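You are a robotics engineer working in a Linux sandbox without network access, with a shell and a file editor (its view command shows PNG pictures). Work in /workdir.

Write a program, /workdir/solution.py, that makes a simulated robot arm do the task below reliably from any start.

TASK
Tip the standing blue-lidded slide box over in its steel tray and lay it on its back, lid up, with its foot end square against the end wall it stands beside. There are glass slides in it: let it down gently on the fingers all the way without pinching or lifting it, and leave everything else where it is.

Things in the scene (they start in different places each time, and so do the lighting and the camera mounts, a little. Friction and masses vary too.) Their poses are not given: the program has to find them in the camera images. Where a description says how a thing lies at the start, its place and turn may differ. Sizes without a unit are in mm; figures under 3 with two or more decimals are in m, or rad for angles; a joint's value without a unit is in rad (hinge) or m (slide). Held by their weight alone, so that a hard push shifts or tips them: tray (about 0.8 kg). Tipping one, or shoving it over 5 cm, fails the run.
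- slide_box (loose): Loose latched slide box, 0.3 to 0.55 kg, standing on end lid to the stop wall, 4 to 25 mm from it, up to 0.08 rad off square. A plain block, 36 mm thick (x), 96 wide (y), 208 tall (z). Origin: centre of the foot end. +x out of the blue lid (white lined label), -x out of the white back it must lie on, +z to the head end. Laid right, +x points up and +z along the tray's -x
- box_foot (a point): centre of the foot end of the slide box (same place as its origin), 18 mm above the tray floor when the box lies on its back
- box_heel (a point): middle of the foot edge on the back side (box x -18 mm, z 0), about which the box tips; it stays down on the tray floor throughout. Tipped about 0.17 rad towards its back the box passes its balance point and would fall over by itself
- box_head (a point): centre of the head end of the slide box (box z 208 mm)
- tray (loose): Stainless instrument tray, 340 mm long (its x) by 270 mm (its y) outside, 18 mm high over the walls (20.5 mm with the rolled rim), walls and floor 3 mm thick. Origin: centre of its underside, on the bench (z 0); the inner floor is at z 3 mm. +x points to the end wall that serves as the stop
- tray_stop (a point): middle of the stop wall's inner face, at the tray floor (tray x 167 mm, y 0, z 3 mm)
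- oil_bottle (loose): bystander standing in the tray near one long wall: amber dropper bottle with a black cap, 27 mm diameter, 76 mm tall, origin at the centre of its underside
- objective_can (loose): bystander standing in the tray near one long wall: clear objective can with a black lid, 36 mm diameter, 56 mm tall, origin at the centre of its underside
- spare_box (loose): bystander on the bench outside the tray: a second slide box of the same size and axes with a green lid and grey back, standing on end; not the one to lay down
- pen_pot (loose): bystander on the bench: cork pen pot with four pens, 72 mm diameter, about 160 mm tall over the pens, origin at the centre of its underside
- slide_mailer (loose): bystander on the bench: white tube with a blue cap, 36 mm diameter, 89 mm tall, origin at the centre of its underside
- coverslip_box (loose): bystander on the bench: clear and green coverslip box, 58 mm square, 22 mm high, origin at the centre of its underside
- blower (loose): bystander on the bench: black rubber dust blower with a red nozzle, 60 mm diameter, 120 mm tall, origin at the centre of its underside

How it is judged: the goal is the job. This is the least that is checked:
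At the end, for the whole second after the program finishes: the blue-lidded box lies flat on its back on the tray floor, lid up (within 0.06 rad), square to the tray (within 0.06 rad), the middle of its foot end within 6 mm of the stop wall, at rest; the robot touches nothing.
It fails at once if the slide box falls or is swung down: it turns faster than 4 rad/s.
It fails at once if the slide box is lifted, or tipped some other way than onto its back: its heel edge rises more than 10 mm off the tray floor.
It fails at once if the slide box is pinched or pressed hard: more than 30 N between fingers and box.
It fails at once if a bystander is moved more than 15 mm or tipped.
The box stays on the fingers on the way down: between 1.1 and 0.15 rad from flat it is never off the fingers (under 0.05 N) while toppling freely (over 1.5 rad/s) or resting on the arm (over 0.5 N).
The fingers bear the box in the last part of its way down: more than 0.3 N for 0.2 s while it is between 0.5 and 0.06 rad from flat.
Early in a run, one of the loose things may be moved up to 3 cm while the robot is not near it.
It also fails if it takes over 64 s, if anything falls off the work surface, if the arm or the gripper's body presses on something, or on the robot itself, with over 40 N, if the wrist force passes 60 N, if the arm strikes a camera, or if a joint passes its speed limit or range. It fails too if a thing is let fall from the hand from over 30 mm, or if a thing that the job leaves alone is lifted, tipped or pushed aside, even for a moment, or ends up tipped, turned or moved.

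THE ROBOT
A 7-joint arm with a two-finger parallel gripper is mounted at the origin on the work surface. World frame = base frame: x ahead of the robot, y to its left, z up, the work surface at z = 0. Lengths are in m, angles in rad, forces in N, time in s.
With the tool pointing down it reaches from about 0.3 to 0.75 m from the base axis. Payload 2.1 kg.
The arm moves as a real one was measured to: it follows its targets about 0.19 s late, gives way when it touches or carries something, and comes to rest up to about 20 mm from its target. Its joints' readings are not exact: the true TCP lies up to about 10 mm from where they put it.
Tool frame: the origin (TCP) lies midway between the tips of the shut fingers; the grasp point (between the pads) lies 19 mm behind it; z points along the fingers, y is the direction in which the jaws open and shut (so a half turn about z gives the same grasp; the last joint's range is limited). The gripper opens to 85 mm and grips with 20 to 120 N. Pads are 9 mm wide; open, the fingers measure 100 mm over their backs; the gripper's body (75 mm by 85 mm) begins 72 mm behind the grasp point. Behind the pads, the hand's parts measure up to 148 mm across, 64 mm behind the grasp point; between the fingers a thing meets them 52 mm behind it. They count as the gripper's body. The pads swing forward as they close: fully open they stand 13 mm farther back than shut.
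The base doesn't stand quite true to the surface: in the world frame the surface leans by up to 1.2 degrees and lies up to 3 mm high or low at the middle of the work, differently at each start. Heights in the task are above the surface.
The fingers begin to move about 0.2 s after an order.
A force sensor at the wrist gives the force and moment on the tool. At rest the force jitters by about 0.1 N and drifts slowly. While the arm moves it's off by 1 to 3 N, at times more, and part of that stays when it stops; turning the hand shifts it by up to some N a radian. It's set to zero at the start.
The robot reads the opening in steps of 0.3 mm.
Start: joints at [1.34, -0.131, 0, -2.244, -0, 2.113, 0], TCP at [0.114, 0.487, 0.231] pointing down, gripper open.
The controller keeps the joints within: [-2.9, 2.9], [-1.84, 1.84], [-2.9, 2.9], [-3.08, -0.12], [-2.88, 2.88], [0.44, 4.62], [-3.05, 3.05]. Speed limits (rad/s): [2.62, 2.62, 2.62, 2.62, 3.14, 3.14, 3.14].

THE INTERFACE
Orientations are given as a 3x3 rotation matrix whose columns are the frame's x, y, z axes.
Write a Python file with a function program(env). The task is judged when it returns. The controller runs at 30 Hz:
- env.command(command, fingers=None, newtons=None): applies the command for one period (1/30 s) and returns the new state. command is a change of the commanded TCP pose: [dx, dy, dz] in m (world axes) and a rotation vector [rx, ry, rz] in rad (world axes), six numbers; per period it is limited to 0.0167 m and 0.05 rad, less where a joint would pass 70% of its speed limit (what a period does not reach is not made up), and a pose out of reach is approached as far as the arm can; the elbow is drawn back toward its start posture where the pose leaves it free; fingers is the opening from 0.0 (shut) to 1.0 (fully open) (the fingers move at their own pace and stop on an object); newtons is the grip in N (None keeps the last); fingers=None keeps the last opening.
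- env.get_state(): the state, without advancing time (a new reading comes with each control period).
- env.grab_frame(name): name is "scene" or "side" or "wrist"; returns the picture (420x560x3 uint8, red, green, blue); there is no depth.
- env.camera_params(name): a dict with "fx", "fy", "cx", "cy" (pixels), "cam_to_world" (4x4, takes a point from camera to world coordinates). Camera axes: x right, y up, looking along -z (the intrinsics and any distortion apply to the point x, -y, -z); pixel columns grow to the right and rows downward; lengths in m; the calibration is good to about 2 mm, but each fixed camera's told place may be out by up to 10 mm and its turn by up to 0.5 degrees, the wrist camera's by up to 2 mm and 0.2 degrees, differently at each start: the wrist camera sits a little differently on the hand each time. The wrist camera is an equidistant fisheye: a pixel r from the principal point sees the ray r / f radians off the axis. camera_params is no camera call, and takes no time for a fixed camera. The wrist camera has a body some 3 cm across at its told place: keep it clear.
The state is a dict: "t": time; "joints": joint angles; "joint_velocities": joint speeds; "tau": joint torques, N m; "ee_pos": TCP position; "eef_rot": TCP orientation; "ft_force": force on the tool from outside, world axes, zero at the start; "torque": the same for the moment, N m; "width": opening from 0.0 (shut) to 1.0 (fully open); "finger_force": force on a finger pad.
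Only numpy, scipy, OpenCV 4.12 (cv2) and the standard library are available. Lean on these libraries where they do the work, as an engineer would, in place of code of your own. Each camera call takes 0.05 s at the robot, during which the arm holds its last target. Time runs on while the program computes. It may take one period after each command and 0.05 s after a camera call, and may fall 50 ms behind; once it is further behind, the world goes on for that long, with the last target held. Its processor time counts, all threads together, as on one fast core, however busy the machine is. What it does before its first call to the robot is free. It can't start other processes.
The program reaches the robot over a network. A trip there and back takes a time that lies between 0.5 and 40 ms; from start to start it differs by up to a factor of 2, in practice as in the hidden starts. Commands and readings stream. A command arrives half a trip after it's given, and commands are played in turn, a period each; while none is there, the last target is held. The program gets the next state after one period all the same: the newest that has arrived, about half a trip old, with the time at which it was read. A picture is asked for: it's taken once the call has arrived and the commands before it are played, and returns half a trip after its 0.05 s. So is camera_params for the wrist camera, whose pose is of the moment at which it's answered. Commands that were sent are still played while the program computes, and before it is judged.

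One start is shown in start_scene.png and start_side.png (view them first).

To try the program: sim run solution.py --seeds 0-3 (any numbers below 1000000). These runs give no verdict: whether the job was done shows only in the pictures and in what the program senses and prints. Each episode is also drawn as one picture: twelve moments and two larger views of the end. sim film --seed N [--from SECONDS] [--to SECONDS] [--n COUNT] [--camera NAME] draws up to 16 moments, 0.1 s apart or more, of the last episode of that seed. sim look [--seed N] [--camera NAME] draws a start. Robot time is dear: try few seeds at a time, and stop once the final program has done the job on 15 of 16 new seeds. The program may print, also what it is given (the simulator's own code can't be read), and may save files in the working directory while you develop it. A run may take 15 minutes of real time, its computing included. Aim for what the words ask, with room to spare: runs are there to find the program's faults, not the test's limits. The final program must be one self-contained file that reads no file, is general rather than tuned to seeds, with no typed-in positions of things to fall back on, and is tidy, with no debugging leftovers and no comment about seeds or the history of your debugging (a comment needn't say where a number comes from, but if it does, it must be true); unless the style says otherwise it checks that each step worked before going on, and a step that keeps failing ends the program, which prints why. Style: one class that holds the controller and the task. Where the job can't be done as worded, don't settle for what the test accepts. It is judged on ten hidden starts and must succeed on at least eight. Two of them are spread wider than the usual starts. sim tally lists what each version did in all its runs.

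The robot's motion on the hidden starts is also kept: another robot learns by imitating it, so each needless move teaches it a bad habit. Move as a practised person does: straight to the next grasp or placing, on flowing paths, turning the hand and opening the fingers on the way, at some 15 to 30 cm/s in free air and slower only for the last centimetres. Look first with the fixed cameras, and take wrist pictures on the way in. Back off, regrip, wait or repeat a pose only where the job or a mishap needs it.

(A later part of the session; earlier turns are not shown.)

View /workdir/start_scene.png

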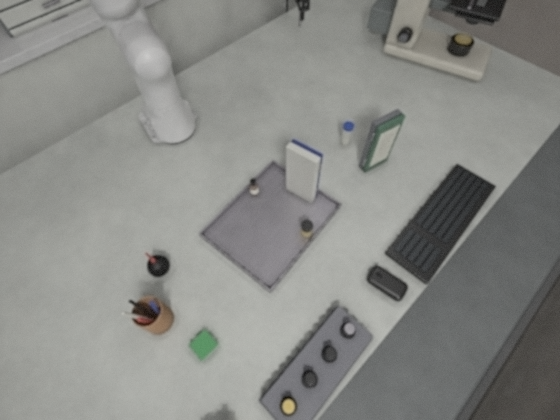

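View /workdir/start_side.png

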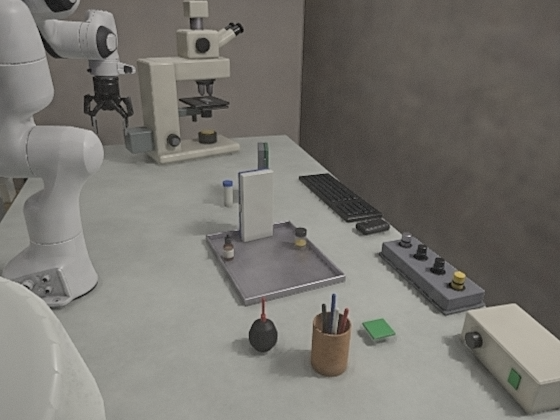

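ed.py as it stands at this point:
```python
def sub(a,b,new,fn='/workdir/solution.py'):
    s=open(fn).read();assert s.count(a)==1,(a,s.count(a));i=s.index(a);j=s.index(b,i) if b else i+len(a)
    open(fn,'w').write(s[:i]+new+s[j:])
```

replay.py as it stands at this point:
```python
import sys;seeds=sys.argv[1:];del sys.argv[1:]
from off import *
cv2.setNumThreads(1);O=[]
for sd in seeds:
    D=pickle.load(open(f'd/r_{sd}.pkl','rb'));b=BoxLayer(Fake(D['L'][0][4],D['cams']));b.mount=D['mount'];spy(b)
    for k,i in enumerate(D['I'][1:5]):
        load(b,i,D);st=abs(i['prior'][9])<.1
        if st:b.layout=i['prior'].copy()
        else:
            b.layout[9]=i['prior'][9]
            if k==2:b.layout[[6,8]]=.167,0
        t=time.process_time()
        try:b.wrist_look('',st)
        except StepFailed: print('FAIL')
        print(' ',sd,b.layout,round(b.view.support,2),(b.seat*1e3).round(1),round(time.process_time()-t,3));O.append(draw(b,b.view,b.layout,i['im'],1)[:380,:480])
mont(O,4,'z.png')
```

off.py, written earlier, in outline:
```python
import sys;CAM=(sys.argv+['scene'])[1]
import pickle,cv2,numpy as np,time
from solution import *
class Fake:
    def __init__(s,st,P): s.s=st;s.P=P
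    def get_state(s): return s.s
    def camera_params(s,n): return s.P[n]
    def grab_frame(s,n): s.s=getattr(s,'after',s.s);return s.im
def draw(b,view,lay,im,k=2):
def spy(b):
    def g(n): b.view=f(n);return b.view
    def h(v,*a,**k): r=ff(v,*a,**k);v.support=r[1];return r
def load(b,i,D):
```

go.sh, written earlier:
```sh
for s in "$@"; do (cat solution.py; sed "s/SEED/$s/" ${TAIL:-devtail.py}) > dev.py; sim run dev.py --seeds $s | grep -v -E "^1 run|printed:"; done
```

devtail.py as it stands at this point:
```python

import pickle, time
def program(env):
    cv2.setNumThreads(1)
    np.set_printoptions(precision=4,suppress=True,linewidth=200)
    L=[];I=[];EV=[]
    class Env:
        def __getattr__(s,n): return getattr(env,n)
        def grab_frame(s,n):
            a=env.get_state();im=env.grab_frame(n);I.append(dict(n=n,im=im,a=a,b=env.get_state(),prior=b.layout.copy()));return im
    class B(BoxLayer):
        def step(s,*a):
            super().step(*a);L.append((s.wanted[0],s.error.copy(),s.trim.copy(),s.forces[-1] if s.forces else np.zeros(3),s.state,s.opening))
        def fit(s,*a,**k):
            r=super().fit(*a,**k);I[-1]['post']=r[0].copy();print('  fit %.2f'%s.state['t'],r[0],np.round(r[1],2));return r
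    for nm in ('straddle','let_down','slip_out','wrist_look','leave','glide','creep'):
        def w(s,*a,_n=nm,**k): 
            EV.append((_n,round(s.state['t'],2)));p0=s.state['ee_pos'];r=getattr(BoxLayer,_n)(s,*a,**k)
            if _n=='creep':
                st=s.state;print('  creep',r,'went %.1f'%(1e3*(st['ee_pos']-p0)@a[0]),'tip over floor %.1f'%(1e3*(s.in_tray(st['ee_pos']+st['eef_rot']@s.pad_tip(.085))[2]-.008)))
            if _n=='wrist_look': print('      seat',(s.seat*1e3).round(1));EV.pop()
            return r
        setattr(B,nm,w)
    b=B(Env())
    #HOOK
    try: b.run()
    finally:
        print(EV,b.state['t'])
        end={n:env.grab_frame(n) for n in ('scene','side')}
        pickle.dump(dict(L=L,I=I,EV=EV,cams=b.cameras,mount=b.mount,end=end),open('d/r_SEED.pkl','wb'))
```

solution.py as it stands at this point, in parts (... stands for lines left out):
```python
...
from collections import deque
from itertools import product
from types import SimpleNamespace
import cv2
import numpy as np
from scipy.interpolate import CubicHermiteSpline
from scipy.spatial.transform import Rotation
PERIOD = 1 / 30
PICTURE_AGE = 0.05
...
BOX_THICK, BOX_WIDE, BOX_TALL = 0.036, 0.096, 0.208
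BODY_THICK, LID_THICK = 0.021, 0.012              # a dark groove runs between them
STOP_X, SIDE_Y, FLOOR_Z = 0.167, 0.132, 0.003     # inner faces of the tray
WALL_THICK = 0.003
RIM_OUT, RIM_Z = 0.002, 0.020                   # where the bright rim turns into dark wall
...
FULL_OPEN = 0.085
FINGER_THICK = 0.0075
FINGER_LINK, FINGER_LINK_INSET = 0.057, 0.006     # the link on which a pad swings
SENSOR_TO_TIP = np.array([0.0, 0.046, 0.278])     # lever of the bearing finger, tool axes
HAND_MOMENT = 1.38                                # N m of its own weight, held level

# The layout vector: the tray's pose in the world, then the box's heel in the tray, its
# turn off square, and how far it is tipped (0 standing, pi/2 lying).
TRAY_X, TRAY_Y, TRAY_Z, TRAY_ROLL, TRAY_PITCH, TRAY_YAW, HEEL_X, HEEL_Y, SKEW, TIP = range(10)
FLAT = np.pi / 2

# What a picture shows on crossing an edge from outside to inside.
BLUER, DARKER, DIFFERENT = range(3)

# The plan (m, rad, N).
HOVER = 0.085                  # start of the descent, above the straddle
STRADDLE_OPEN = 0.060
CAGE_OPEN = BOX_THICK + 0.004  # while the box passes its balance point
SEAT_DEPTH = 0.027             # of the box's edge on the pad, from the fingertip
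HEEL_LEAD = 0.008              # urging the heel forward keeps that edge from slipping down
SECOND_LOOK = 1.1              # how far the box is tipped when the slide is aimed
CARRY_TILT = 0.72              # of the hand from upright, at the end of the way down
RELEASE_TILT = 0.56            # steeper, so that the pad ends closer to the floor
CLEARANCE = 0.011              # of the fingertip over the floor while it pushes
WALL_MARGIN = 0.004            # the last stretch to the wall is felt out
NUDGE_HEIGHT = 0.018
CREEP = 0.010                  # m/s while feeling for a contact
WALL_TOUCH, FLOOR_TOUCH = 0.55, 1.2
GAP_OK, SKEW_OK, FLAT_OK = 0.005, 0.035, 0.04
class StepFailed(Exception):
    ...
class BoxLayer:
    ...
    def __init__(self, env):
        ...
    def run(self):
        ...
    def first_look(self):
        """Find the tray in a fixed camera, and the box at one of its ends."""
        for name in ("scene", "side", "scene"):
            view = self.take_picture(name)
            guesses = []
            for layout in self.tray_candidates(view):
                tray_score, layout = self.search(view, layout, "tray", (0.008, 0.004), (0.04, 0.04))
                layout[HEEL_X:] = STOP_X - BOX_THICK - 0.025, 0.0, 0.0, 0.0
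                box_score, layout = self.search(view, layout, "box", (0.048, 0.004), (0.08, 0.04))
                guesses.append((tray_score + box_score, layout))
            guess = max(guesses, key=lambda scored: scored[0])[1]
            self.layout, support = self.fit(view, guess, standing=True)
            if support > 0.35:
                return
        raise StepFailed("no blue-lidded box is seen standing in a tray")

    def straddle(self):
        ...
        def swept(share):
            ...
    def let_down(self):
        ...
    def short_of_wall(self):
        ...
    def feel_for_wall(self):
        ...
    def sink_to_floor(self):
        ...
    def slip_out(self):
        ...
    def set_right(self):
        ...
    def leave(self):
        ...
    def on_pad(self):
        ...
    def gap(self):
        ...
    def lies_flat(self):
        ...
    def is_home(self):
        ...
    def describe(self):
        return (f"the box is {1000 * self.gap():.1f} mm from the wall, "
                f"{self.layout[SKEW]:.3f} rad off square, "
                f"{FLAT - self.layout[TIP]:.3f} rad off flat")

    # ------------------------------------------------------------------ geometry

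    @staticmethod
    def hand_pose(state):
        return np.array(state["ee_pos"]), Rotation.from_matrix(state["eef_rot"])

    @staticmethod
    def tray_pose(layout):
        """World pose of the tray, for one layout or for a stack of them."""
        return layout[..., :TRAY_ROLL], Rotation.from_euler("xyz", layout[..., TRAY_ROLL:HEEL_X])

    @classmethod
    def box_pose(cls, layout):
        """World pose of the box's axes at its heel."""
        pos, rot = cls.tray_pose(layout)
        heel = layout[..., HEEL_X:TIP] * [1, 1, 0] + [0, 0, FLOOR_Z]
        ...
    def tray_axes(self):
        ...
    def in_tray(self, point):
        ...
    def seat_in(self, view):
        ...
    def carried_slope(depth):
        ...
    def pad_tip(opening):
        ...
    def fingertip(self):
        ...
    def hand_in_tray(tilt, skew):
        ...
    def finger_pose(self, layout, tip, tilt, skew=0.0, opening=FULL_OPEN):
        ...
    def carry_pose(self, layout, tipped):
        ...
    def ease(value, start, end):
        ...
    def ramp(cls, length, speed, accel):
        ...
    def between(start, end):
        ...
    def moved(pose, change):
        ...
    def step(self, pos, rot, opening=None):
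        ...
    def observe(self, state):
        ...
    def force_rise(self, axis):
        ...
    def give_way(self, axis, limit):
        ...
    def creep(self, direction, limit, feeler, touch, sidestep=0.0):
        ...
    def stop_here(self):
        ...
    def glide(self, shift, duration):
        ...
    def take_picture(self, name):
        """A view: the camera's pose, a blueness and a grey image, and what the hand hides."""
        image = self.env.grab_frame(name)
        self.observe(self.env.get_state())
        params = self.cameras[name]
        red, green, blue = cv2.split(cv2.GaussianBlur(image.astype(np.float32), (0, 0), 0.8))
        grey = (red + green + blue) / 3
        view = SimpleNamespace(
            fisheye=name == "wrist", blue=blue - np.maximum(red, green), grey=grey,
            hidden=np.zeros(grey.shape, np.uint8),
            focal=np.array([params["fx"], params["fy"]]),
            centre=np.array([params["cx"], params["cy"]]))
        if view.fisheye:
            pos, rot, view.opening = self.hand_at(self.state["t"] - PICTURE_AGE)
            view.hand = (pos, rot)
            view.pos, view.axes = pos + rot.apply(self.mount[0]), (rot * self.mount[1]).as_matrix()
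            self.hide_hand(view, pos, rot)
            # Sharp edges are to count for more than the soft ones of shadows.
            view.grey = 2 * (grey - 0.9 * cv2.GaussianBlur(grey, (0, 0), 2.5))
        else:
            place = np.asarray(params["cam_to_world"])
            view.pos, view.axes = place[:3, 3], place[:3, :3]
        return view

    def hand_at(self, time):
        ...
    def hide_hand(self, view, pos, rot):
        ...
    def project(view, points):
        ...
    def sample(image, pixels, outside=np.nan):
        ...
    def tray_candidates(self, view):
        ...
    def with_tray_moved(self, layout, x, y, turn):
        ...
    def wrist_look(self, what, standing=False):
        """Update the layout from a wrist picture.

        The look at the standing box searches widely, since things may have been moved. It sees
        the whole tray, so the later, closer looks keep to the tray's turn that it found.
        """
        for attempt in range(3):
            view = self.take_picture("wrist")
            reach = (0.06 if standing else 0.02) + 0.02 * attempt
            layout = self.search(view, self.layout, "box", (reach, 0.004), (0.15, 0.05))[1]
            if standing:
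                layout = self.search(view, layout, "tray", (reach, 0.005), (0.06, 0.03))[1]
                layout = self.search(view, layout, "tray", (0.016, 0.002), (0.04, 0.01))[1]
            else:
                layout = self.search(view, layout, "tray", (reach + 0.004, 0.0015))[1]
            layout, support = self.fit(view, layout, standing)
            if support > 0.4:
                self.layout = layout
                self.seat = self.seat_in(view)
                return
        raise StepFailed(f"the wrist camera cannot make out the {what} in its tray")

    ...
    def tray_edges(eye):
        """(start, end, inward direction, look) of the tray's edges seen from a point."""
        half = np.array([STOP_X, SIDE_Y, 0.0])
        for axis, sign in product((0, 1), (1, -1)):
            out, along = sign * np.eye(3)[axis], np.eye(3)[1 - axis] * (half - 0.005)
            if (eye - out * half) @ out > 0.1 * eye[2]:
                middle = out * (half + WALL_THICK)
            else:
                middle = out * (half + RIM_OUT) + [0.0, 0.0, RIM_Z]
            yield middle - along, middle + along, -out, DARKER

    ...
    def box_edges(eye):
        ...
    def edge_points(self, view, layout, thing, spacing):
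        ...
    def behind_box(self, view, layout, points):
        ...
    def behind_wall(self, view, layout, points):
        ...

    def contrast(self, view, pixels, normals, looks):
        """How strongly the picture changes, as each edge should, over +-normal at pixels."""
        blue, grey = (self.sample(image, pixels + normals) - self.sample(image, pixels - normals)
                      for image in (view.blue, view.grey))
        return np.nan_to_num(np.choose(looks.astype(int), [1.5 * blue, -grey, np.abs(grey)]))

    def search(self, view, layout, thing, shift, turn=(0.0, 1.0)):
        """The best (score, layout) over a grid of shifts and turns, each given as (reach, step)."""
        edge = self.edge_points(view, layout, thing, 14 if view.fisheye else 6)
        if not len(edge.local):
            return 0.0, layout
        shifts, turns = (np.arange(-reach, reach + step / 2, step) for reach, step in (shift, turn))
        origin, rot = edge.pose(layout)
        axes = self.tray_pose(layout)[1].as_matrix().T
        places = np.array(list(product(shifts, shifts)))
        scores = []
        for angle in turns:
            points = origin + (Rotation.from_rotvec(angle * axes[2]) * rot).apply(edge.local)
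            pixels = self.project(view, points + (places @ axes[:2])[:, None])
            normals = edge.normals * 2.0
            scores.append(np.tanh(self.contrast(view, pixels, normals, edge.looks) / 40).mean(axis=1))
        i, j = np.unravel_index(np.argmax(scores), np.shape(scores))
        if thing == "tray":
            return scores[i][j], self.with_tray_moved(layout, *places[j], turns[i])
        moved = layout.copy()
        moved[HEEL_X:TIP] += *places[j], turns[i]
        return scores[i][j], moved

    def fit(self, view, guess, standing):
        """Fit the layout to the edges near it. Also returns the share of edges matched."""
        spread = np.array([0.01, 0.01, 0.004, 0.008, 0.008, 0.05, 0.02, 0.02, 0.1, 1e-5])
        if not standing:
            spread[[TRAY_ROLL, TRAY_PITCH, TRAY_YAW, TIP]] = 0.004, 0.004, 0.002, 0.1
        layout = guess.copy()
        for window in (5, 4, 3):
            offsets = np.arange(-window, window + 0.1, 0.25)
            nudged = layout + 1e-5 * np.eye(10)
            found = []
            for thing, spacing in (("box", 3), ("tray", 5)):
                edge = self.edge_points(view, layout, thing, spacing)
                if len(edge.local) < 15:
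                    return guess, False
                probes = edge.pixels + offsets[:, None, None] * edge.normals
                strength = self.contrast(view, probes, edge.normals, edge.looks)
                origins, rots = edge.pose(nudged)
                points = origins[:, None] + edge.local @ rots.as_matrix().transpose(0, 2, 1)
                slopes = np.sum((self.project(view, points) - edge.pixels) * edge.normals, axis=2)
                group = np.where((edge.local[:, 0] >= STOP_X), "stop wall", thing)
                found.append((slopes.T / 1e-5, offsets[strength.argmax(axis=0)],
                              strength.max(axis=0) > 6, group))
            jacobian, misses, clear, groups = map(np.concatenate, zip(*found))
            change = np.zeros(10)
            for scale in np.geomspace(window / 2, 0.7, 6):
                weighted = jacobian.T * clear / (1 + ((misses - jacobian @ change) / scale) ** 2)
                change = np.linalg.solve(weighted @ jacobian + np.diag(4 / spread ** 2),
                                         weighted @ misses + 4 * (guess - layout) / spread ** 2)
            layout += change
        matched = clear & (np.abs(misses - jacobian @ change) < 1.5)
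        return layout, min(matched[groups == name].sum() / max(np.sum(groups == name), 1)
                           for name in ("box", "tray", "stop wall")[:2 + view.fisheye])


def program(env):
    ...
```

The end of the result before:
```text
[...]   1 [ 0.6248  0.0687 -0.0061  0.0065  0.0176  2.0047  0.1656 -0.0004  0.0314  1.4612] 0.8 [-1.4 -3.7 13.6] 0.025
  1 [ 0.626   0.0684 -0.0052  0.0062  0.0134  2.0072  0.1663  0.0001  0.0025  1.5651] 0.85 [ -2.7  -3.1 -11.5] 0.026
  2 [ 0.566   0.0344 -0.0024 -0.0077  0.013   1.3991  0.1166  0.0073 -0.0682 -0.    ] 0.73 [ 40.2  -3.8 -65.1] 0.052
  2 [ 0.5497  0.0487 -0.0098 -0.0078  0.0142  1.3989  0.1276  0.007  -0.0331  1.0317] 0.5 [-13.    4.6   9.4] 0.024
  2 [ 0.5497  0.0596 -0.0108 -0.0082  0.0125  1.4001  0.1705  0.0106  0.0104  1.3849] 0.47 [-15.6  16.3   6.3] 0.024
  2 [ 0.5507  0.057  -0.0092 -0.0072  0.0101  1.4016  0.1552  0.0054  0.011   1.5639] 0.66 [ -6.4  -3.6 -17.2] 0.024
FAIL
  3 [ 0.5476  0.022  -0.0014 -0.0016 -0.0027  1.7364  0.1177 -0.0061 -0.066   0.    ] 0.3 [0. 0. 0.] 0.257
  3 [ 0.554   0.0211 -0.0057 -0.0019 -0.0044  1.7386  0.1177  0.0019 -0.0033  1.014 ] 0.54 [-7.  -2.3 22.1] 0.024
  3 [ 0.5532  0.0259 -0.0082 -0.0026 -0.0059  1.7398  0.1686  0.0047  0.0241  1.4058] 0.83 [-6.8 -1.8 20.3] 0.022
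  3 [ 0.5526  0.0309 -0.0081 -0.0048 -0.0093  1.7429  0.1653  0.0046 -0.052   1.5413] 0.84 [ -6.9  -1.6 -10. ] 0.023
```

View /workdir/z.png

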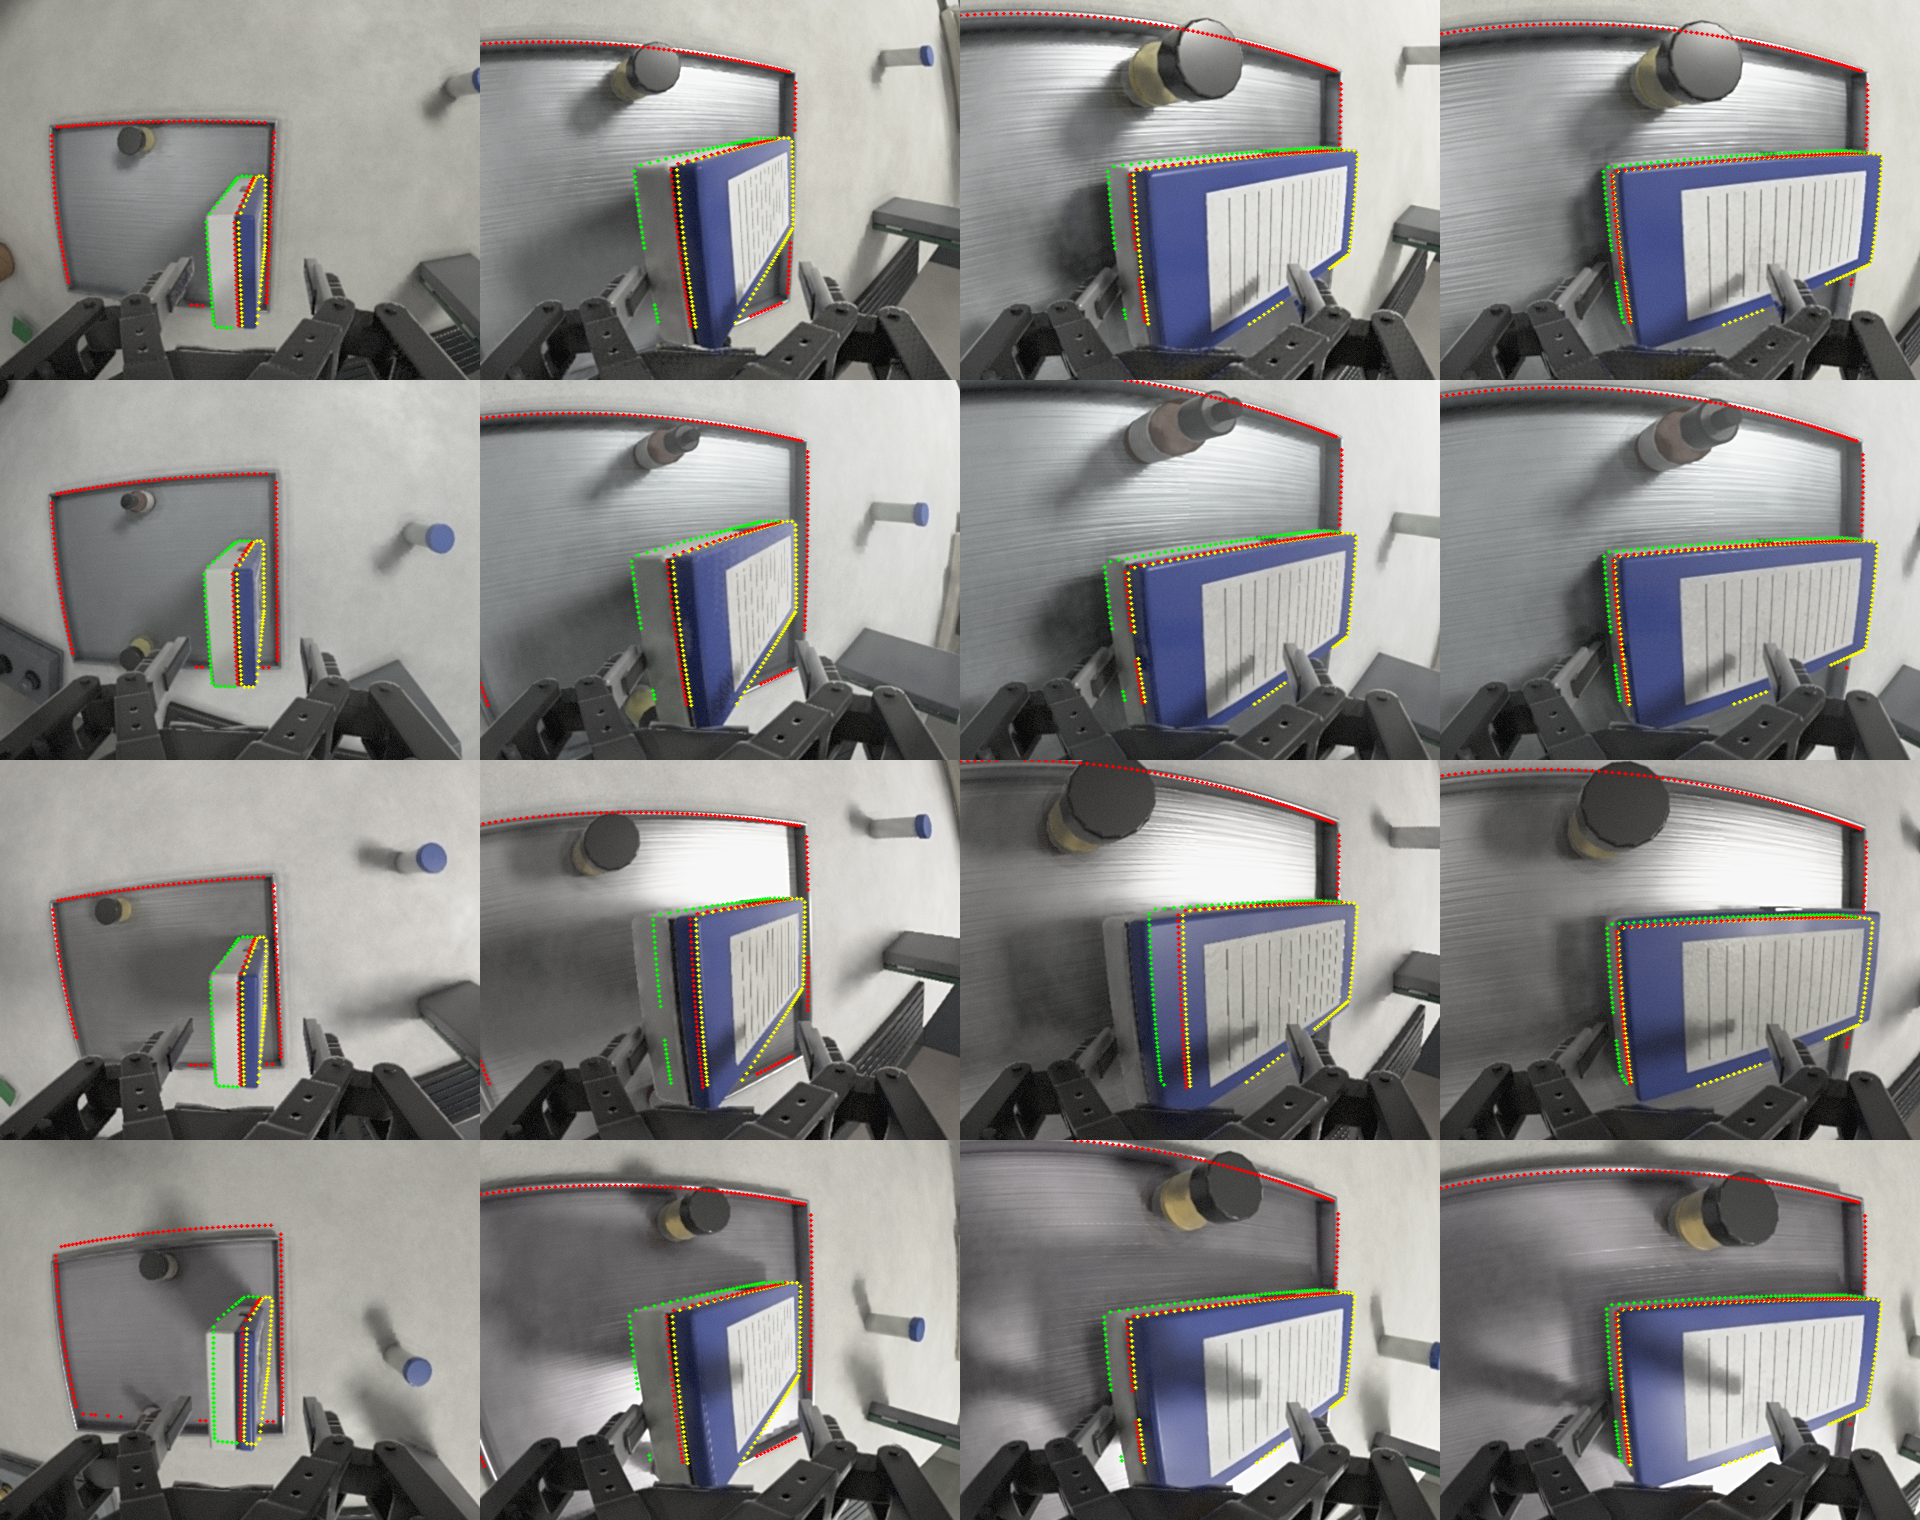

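```bash
cd /workdir; python3 - <<'E'
from ed import sub
sub('BLUER, DARKER, DIFFERENT = range(3)',None,'BLUER, DARKER, SHARPLY_DARKER, DIFFERENT = range(4)')
sub('middle + along, -out, DARKER',None,'middle + along, -out, SHARPLY_DARKER')
sub('''            # Sharp edges are to''','        else:','')
sub('''            hidden=np.zeros(grey.shape''',None,'''            sharp=2 * grey - 1.8 * cv2.GaussianBlur(grey, (0, 0), 2.5),   # mutes soft shadows
            hidden=np.zeros(grey.shape''')
sub('        blue, grey = (self.sample','    def search(','''        blue, grey, sharp = (
            self.sample(image, pixels + normals) - self.sample(image, pixels - normals)
            for image in (view.blue, view.grey, view.sharp))
        return np.nan_to_num(np.choose(looks.astype(int), [1.5 * blue, -grey, -sharp, np.abs(grey)]))

''')
sub('edge.normals * 2.0',None,'edge.normals * (4.0 if view.fisheye and thing == "box" else 2.0)')
sub('''            layout = self.search(view, self.layout, "box"''','            if standing:','''            leans = [0.0] if standing else [-0.05, 0.0, 0.05]
            boxes = [self.search(view, self.layout + lean * np.eye(10)[TIP], "box",
                                 (reach, 0.004), (0.15, 0.05)) for lean in leans]
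            layout, _ = self.fit(view, self.best(boxes), standing, ["box"], (12, 9, 6, 4))
''')
sub('layout, support = self.fit(view, layout, standing)',None,'layout, support = self.fit(view, layout, standing, ["box", "tray"], (5, 4, 3))')
sub('''            guess = max(guesses''','            if support','''            self.layout, support = self.fit(view, self.best(guesses), True, ["box", "tray"], (4, 3))
''')
sub('    def search(',None,'''    @staticmethod
    def best(scored_layouts):
        return max(scored_layouts, key=lambda scored: scored[0])[1]

    def search(''')
sub('def fit(self, view, guess, standing):',None,'def fit(self, view, guess, standing, things, windows):')
sub('for window in (5, 4, 3):',None,'for window in windows:')
sub('''            for thing, spacing in (("box", 3), ("tray", 5)):
                edge = self.edge_points(view, layout, thing, spacing)''',None,'''            for thing in things:
                edge = self.edge_points(view, layout, thing, 3 if thing == "box" else 5)''')
sub('            spread[[TRAY_ROLL, TRAY_PITCH','\n','            spread[[TRAY_YAW, TIP]] = 0.002, 0.1')
E
python3 replay.py 0 1 2 3; python3 off.py 2>&1| sed -n 4,17p | cut -c1-150;  python3 replay.py 0 1 2 3 >/dev/null
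```

View /workdir/z.png

```text
  0 [ 0.5268 -0.0278  0.0032 -0.0108  0.0075  1.3595  0.1252  0.0125  0.036  -0.    ] 0.7 [ 38.9  -5.5 -61.2] 0.066
  0 [ 0.5099 -0.0171 -0.0024 -0.0132  0.0058  1.3608  0.131   0.0115  0.0741  1.0135] 0.55 [-8.3 -1.8 14. ] 0.047
  0 [ 0.5086 -0.018  -0.0013 -0.0084 -0.0009  1.3619  0.1669  0.0154  0.0085  1.4693] 0.75 [-8.9 -1.1 16.6] 0.05
  0 [ 0.5101 -0.0174 -0.0014 -0.0149 -0.0091  1.3634  0.1658  0.0153  0.0115  1.5564] 0.73 [-7.  -1.8 -9.4] 0.055
  1 [ 0.6416  0.0624  0.0006  0.0051  0.0257  2.0029  0.1136 -0.0029 -0.0099 -0.    ] 0.78 [ 19.2  -6.  -63.5] 0.071
  1 [ 0.6256  0.067  -0.0072  0.0076  0.0228  2.0046  0.1169 -0.0041  0.0412  1.0399] 0.82 [-3.3 -4.  13.9] 0.044
  1 [ 0.6267  0.0665 -0.0054  0.0181  0.0172  2.0053  0.1671  0.0004  0.017   1.4535] 0.87 [-4.  -3.2 16.2] 0.045
  1 [ 0.6263  0.0671 -0.0062  0.0131  0.0073  2.007   0.1675  0.0001  0.002   1.558 ] 0.8 [ -3.   -3.  -11.2] 0.049
  2 [ 0.5631  0.0348 -0.0035 -0.0077  0.0174  1.4012  0.1156  0.0031 -0.0695 -0.    ] 0.61 [ 41.2  -4.  -66.7] 0.059
  2 [ 0.5501  0.0431 -0.0025 -0.0135  0.0176  1.4012  0.1246  0.0088 -0.0252  1.0591] 0.8 [-12.1  -2.1  18.5] 0.04
  2 [ 0.5509  0.0406 -0.0004 -0.0023  0.0095  1.4023  0.1689  0.0158  0.0274  1.4423] 0.58 [-12.7  -1.4  19.8] 0.047
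  2 [ 0.5515  0.0417 -0.0004 -0.0029  0.0066  1.4029  0.1688  0.0154  0.0167  1.5721] 0.72 [-11.7  -1.2 -10.7] 0.052
  3 [ 0.5543  0.0201 -0.0043 -0.0093  0.0391  1.7563  0.1051 -0.0161 -0.062  -0.    ] 0.72 [ 25.1  -7.  -67.9] 0.066
  3 [ 0.553   0.0277 -0.0038 -0.0234  0.0364  1.7569  0.1144 -0.0004 -0.0035  1.0581] 0.78 [-5.8 -2.1 17.6] 0.043
  3 [ 0.5546  0.0301 -0.0025 -0.0144  0.0303  1.7577  0.1653  0.0035  0.0081  1.4444] 0.82 [-6.4 -2.  19.4] 0.05
  3 [ 0.5535  0.0341 -0.0021 -0.0177  0.0275  1.7584  0.1626  0.003  -0.0674  1.579 ] 0.76 [ -6.4  -1.6 -10.6] 0.052
0 [ 0.4998 -0.0268  0.0008  0.0018 -0.0025  1.3304  0.1398  0.0162  0.0043  0.    ] 0.71 0.146
1 [ 0.627   0.0671 -0.0007  0.001   0.0007  2.0018  0.113  -0.0067 -0.0494 -0.    ] 0.5357142857142857 0.15
2 [ 0.543   0.0379 -0.0006 -0.0008 -0.002   1.3867  0.1321  0.0098 -0.0993  0.    ] 0.5714285714285714 0.159
3 [ 0.5471  0.0227 -0.0012 -0.0014 -0.0029  1.7327  0.1167 -0.0064 -0.0631  0.    ] 0.6481481481481481 0.155
4 [ 0.534  -0.0821  0.003   0.0039 -0.0005  1.3901  0.1263 -0.0017 -0.0696  0.    ] 0.7878787878787878 0.149
5 [ 0.6394 -0.0328  0.     -0.     -0.003   1.5769  0.1191 -0.0037 -0.1505  0.    ] 0.5079365079365079 0.156
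6 [ 0.4431  0.0631  0.0025  0.0023  0.0008  1.5904  0.1288  0.0063 -0.0997 -0.    ] 0.6285714285714286 0.149
7 [ 0.5386  0.1514 -0.0014 -0.0028 -0.0025  1.4633  0.1196  0.0078  0.0379  0.    ] 0.6428571428571429 0.148
8 [ 0.5925  0.1882 -0.0007 -0.     -0.      1.873   0.1219  0.0027 -0.0331  0.    ] 0.5299145299145299 0.159
9 [ 0.5966 -0.0084  0.0022  0.0022 -0.0015  1.8623  0.124   0.0153  0.0648  0.    ] 0.5740740740740741 0.158
10 [ 0.5727 -0.0622  0.0028  0.0017  0.0004  1.4194  0.124  -0.0095  0.0084 -0.    ] 0.6538461538461539 0.155
11 [ 0.4738 -0.0136 -0.0007  0.0007 -0.0015  1.3385  0.1062  0.0202 -0.0734  0.    ] 0.6666666666666666 0.162
12 [ 0.449   0.1435 -0.0026 -0.0031 -0.0017  1.4454  0.1041 -0.0051 -0.0832  0.    ] 0.7714285714285715 0.155
13 [ 0.561   0.101   0.001   0.0011 -0.0012  1.4977  0.1184  0.0201 -0.1184  0.    ] 0.6111111111111112 0.159
```

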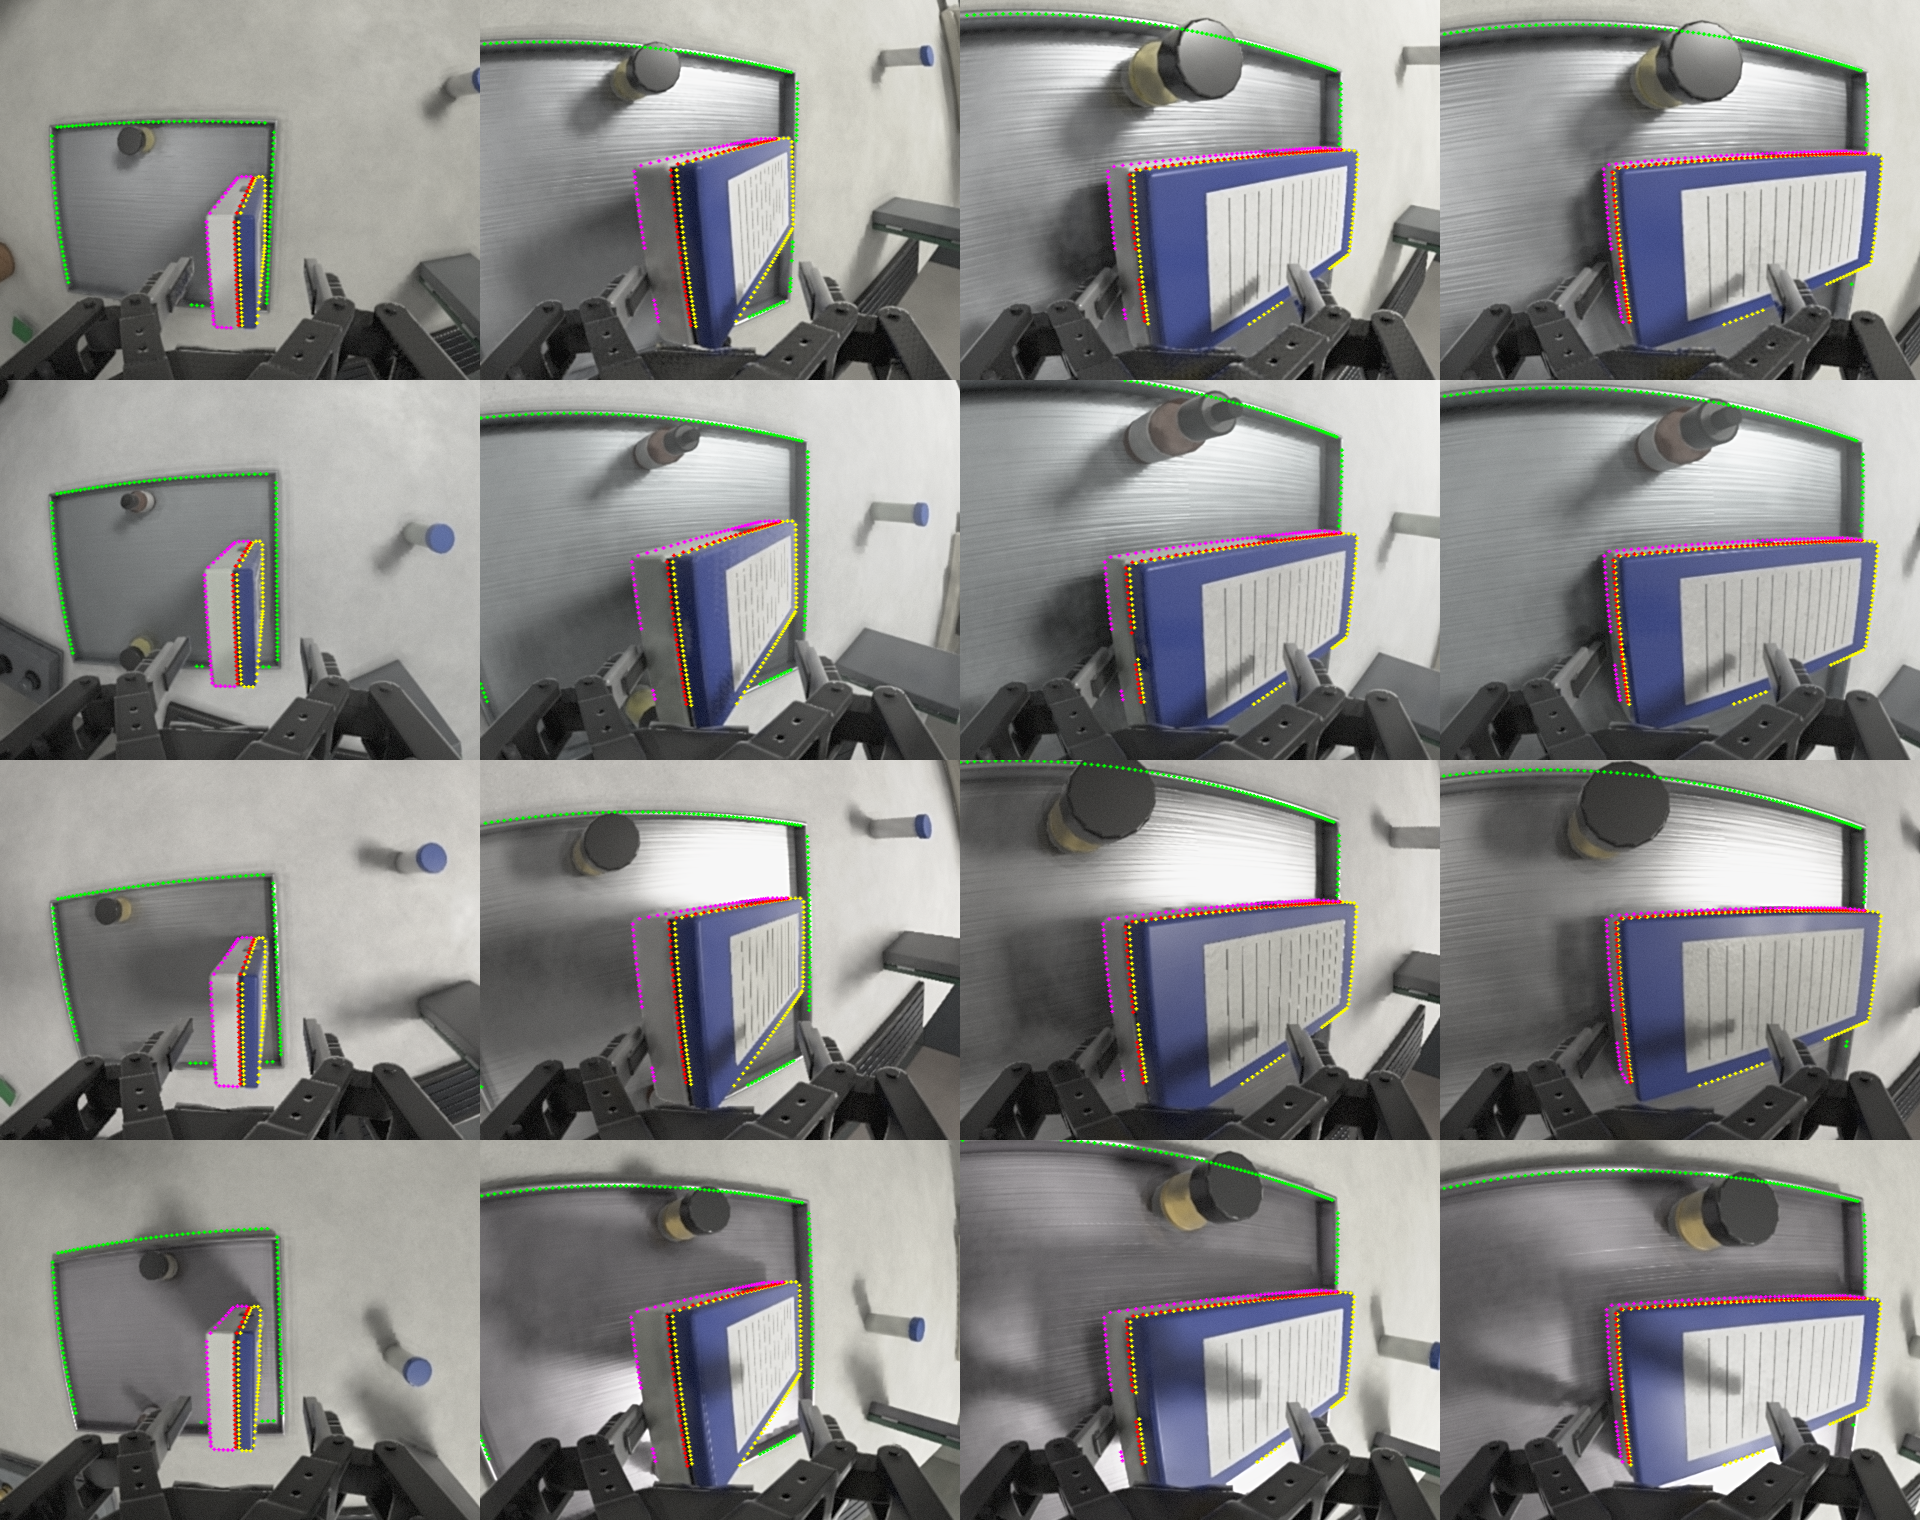

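```bash
cd /workdir; python3 - <<'E'
from ed import sub
sub('= 0.002, 0.1',None,'= 0.008, 0.1')
sub("        end={n:env",None,'''        nL,nI=len(L),len(I)
        p0,r0=b.wanted;o,tr=b.tray_pose(b.layout);r1=tr*b.hand_in_tray(0,0);p1=o+tr.apply([.150,b.layout[7]-.04,.235]);ch=b.between((p0,r0),(p1,r1))
        for k in range(80):
            a=b.ease(k,15,65);b.step(*b.moved((p0,r0),ch*[a,a,b.ease(k,0,45),a,a,a]))
        v=b.take_picture('wrist');l=b.search(v,b.layout,'box',(.03,.004),(.1,.05))[1];l=BoxLayer.fit(b,v,l,True,['box'],(9,6,4))[0]
        l=b.search(v,l,'tray',(.03,.002),(.04,.01))[1];l,su=BoxLayer.fit(b,v,l,True,['box','tray'],(5,4,3))
        print('OVERHEAD gap %.1f skew %.3f support %.2f yaw %.3f'%(167-1e3*l[6],l[8],su,l[5]))
        o,tr=b.tray_pose(l);G=np.stack(np.broadcast_arrays(np.arange(-.07,.2,.0006),np.arange(.15,-.15,-.0006)[:,None],.02),-1)
        top=cv2.remap(I[-1]['im'],b.project(v,o+G@tr.as_matrix().T).astype(np.float32),None,cv2.INTER_CUBIC);cv2.imwrite('d/top_SEED.png',top[:,:,::-1])
        del L[nL:],I[nI:]
        end={n:env''','devtail.py')
E
cat > tops.py <<'E'
import sys;s=sys.argv[1:];del sys.argv[1:]
from off import *
mont([cv2.imread(f'd/top_{i}.png') for i in s],min(4,len(s)),'z.png')
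E
bash go.sh 3 5 8 11; python3 tops.py 3 5 8 11
```

View /workdir/z.png

```text
seed 3: ran (18.49 s, 0.54 s of it while the program computed)
  peaks (forces smoothed over 0.04 s; joint_speed as a share of its limit): {'wrist_N': 3.5, 'joint_speed': 0.26}
      fit 0.05 [ 0.5471  0.0227 -0.0012 -0.0014 -0.0029  1.7327  0.1167 -0.0064 -0.0631  0.    ] 0.65
      fit 2.68 [ 0.5482  0.0211 -0.0056 -0.0048  0.0194  1.7244  0.1077 -0.0172 -0.0285 -0.    ] 0.0
      fit 2.68 [ 0.5545  0.0202 -0.0039 -0.0094  0.0379  1.7556  0.1053 -0.016  -0.0593 -0.    ] 0.72
          seat [ 25.8  -7.4 -65.9]
      fit 7.18 [ 0.5545  0.0202 -0.0032 -0.0211  0.0371  1.756   0.1206 -0.0004  0.0363  1.0752] 0.0
      fit 7.18 [ 0.5533  0.0273 -0.0038 -0.024   0.035   1.757   0.1133 -0.0006  0.0347  1.0727] 0.78
          seat [-10.6  -2.6  19.4]
      creep True went 10.4 tip over floor 10.8
      fit 9.72 [ 0.5523  0.0267 -0.002  -0.0211  0.0341  1.7571  0.1675  0.0027  0.0231  1.4391] 0.0
      fit 9.72 [ 0.5544  0.0306 -0.002  -0.0179  0.0335  1.7588  0.1638  0.0054  0.0207  1.437 ] 0.77
          seat [-11.   -2.1  20.3]
      creep True went 9.0 tip over floor 0.5
      fit 12.99 [ 0.5551  0.0313 -0.0014 -0.021   0.0327  1.7587  0.1657  0.0059 -0.005   1.5827] 0.0
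      fit 12.99 [ 0.5546  0.0328 -0.0016 -0.0234  0.0314  1.762   0.1642  0.005  -0.0083  1.5829] 0.81
          seat [ -9.7   0.9 -10.8]
    Done: the box is 2.8 mm from the wall, -0.008 rad off square, -0.012 rad off flat.
    [('straddle', 0.05), ('let_down', 4.1), ('creep', 8.6), ('creep', 9.72), ('slip_out', 11.07), ('leave', 12.99)] 14.2583
    OVERHEAD gap 1.1 skew -0.015 support 0.84 yaw 1.764
seed 3 drawn, picture: /workdir/pics/film_29_3.png
highest fall 0 mm, largest shift of a thing to be left alone 0 mm
seed 5: ran (18.12 s, 0.54 s of it while the program computed)
  peaks (forces smoothed over 0.04 s; joint_speed as a share of its limit): {'wrist_N': 2.97, 'joint_speed': 0.28}
      fit 0.05 [ 0.6394 -0.0328  0.     -0.     -0.003   1.5769  0.1191 -0.0037 -0.1505  0.    ] 0.51
      fit 3.12 [ 0.6401 -0.0334 -0.0015 -0.0014  0.0085  1.5836  0.1133 -0.0146 -0.1165 -0.    ] 0.0
      fit 3.12 [ 0.6484 -0.0275 -0.0006 -0.0044  0.017   1.5385  0.1059 -0.0019 -0.0726 -0.    ] 0.64
          seat [ 30.2  -0.4 -60.6]
      fit 7.56 [ 0.6485 -0.0267 -0.0038 -0.0062  0.0186  1.5385  0.1266  0.0102  0.0279  1.0846] 0.0
      fit 7.56 [ 0.6364 -0.0184 -0.0046 -0.0083  0.0166  1.5484  0.1188 -0.0035  0.0183  1.0826] 0.83
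          seat [-7.7 -1.8 11.4]
      creep True went 8.3 tip over floor 10.1
      fit 9.90 [ 0.6357 -0.0191 -0.0025 -0.0078  0.0153  1.5486  0.1672 -0.0012  0.0121  1.4687] 0.0
      fit 9.90 [ 0.637  -0.018  -0.0024 -0.0068  0.0151  1.5498  0.1659 -0.0002  0.0103  1.4674] 0.83
          seat [-8.2 -1.3 12.5]
      creep True went 6.0 tip over floor 2.3
      fit 12.63 [ 0.637  -0.0185 -0.0016 -0.0082  0.0148  1.5497  0.1673 -0.0006 -0.0034  1.5782] 0.0
      fit 12.63 [ 0.6381 -0.0176 -0.0019 -0.0104  0.0133  1.5548  0.1665 -0.0004 -0.0083  1.5782] 0.78
          seat [ -6.5   0.1 -11.2]
    Done: the box is 0.5 mm from the wall, -0.008 rad off square, -0.007 rad off flat.
    [('straddle', 0.05), ('let_down', 4.47), ('creep', 8.98), ('creep', 9.9), ('slip_out', 11.08), ('leave', 12.63)] 13.8833
    OVERHEAD gap 2.0 skew -0.001 support 0.50 yaw 1.541
seed 5 drawn, picture: /workdir/pics/film_30_5.png
highest fall 0 mm, largest shift of a thing to be left alone 1 mm
seed 8: ran (18.14 s, 0.53 s of it while the program computed)
  peaks (forces smoothed over 0.04 s; joint_speed as a share of its limit): {'wrist_N': 2.95, 'joint_speed': 0.23}
      fit 0.05 [ 0.5925  0.1882 -0.0007 -0.     -0.      1.873   0.1219  0.0027 -0.0331  0.    ] 0.53
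      fit 2.41 [ 0.5928  0.1873 -0.0016 -0.0016  0.0227  1.8689  0.1228 -0.0054  0.0025 -0.    ] 0.0
      fit 2.41 [ 0.5984  0.1864  0.0011 -0.0054  0.0278  1.8946  0.1247 -0.0034 -0.0235 -0.    ] 0.88
          seat [ 24.6   4.6 -60.4]
      fit 6.81 [ 0.5985  0.1854 -0.0034 -0.0032  0.0305  1.8946  0.1402  0.0101  0.0369  1.0578] 0.0
      fit 6.81 [ 0.5819  0.1866 -0.0044 -0.0025  0.0265  1.9093  0.1337 -0.0072  0.0228  1.0533] 0.63
          seat [-6.6 -3.2 16.8]
      creep True went 13.3 tip over floor 10.2
      fit 9.66 [ 0.5818  0.1856 -0.0024  0.0028  0.0254  1.9093  0.1702 -0.0053  0.0064  1.4475] 0.0
      fit 9.66 [ 0.582   0.1874 -0.0021  0.0052  0.027   1.9058  0.1685 -0.0039  0.0093  1.449 ] 0.88
          seat [-7.1 -2.5 18.8]
      creep True went 5.7 tip over floor 2.5
      fit 12.67 [ 0.5822  0.187  -0.0016  0.0017  0.0269  1.9059  0.1704 -0.0041  0.0064  1.5751] 0.0
      fit 12.67 [ 0.5817  0.1889 -0.0017  0.0002  0.0268  1.9071  0.1684 -0.0043  0.0042  1.574 ] 0.86
          seat [ -3.8  -0.8 -11.2]
    Done: the box is -1.4 mm from the wall, 0.004 rad off square, -0.003 rad off flat.
    [('straddle', 0.05), ('let_down', 3.73), ('creep', 8.23), ('creep', 9.66), ('slip_out', 10.82), ('leave', 12.67)] 13.925
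    OVERHEAD gap -0.1 skew 0.009 support 0.92 yaw 1.896
seed 8 drawn, picture: /workdir/pics/film_31_8.png
highest fall 0 mm, largest shift of a thing to be left alone 0 mm
seed 11: ran (17.33 s, 0.53 s of it while the program computed)
  peaks (forces smoothed over 0.04 s; joint_speed as a share of its limit): {'wrist_N': 2.26, 'joint_speed': 0.31}
      fit 0.05 [ 0.4738 -0.0136 -0.0007  0.0007 -0.0015  1.3385  0.1062  0.0202 -0.0734  0.    ] 0.67
      fit 2.64 [ 0.4743 -0.0142 -0.0049 -0.0013  0.0107  1.3349  0.1095  0.0016 -0.0305 -0.    ] 0.0
      fit 2.64 [ 0.4941 -0.0119 -0.0057 -0.0088  0.0154  1.3608  0.102   0.0151 -0.0583 -0.    ] 0.91
          seat [ 37.    9.7 -65.2]
      fit 7.21 [ 0.4946 -0.0123 -0.0088 -0.0182  0.0166  1.3609  0.114   0.0342  0.0379  1.0529] 0.0
      fit 7.21 [ 0.4763 -0.0088 -0.0087 -0.0225  0.0157  1.3643  0.1137  0.015   0.0353  1.0496] 0.66
          seat [-12.5  -1.4  20.5]
      creep True went 6.9 tip over floor 7.4
      fit 9.38 [ 0.4748 -0.0088 -0.0068 -0.0167  0.0148  1.3646  0.1648  0.0203  0.0378  1.4508] 0.0
      fit 9.38 [ 0.4715 -0.012  -0.0072 -0.0129  0.0122  1.3724  0.1685  0.0166  0.0297  1.4474] 0.9
          seat [-12.8  -1.6  20.8]
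      creep True went 1.5 tip over floor 4.8
      fit 11.85 [ 0.4718 -0.012  -0.0072 -0.0188  0.0119  1.3724  0.1687  0.0155  0.0206  1.5488] 0.0
      fit 11.85 [ 0.4727 -0.0103 -0.0072 -0.0244  0.0116  1.3737  0.1672  0.0157  0.0194  1.5508] 0.75
          seat [-12.   -0.9  -6.1]
    Done: the box is -0.2 mm from the wall, 0.019 rad off square, 0.020 rad off flat.
    [('straddle', 0.05), ('let_down', 4.12), ('creep', 8.62), ('creep', 9.38), ('slip_out', 9.9), ('leave', 11.85)] 13.1083
    OVERHEAD gap 9.6 skew 0.016 support 0.95 yaw 1.369
seed 11 drawn, picture: /workdir/pics/film_32_11.png
highest fall 0 mm, largest shift of a thing to be left alone 0 mm
```

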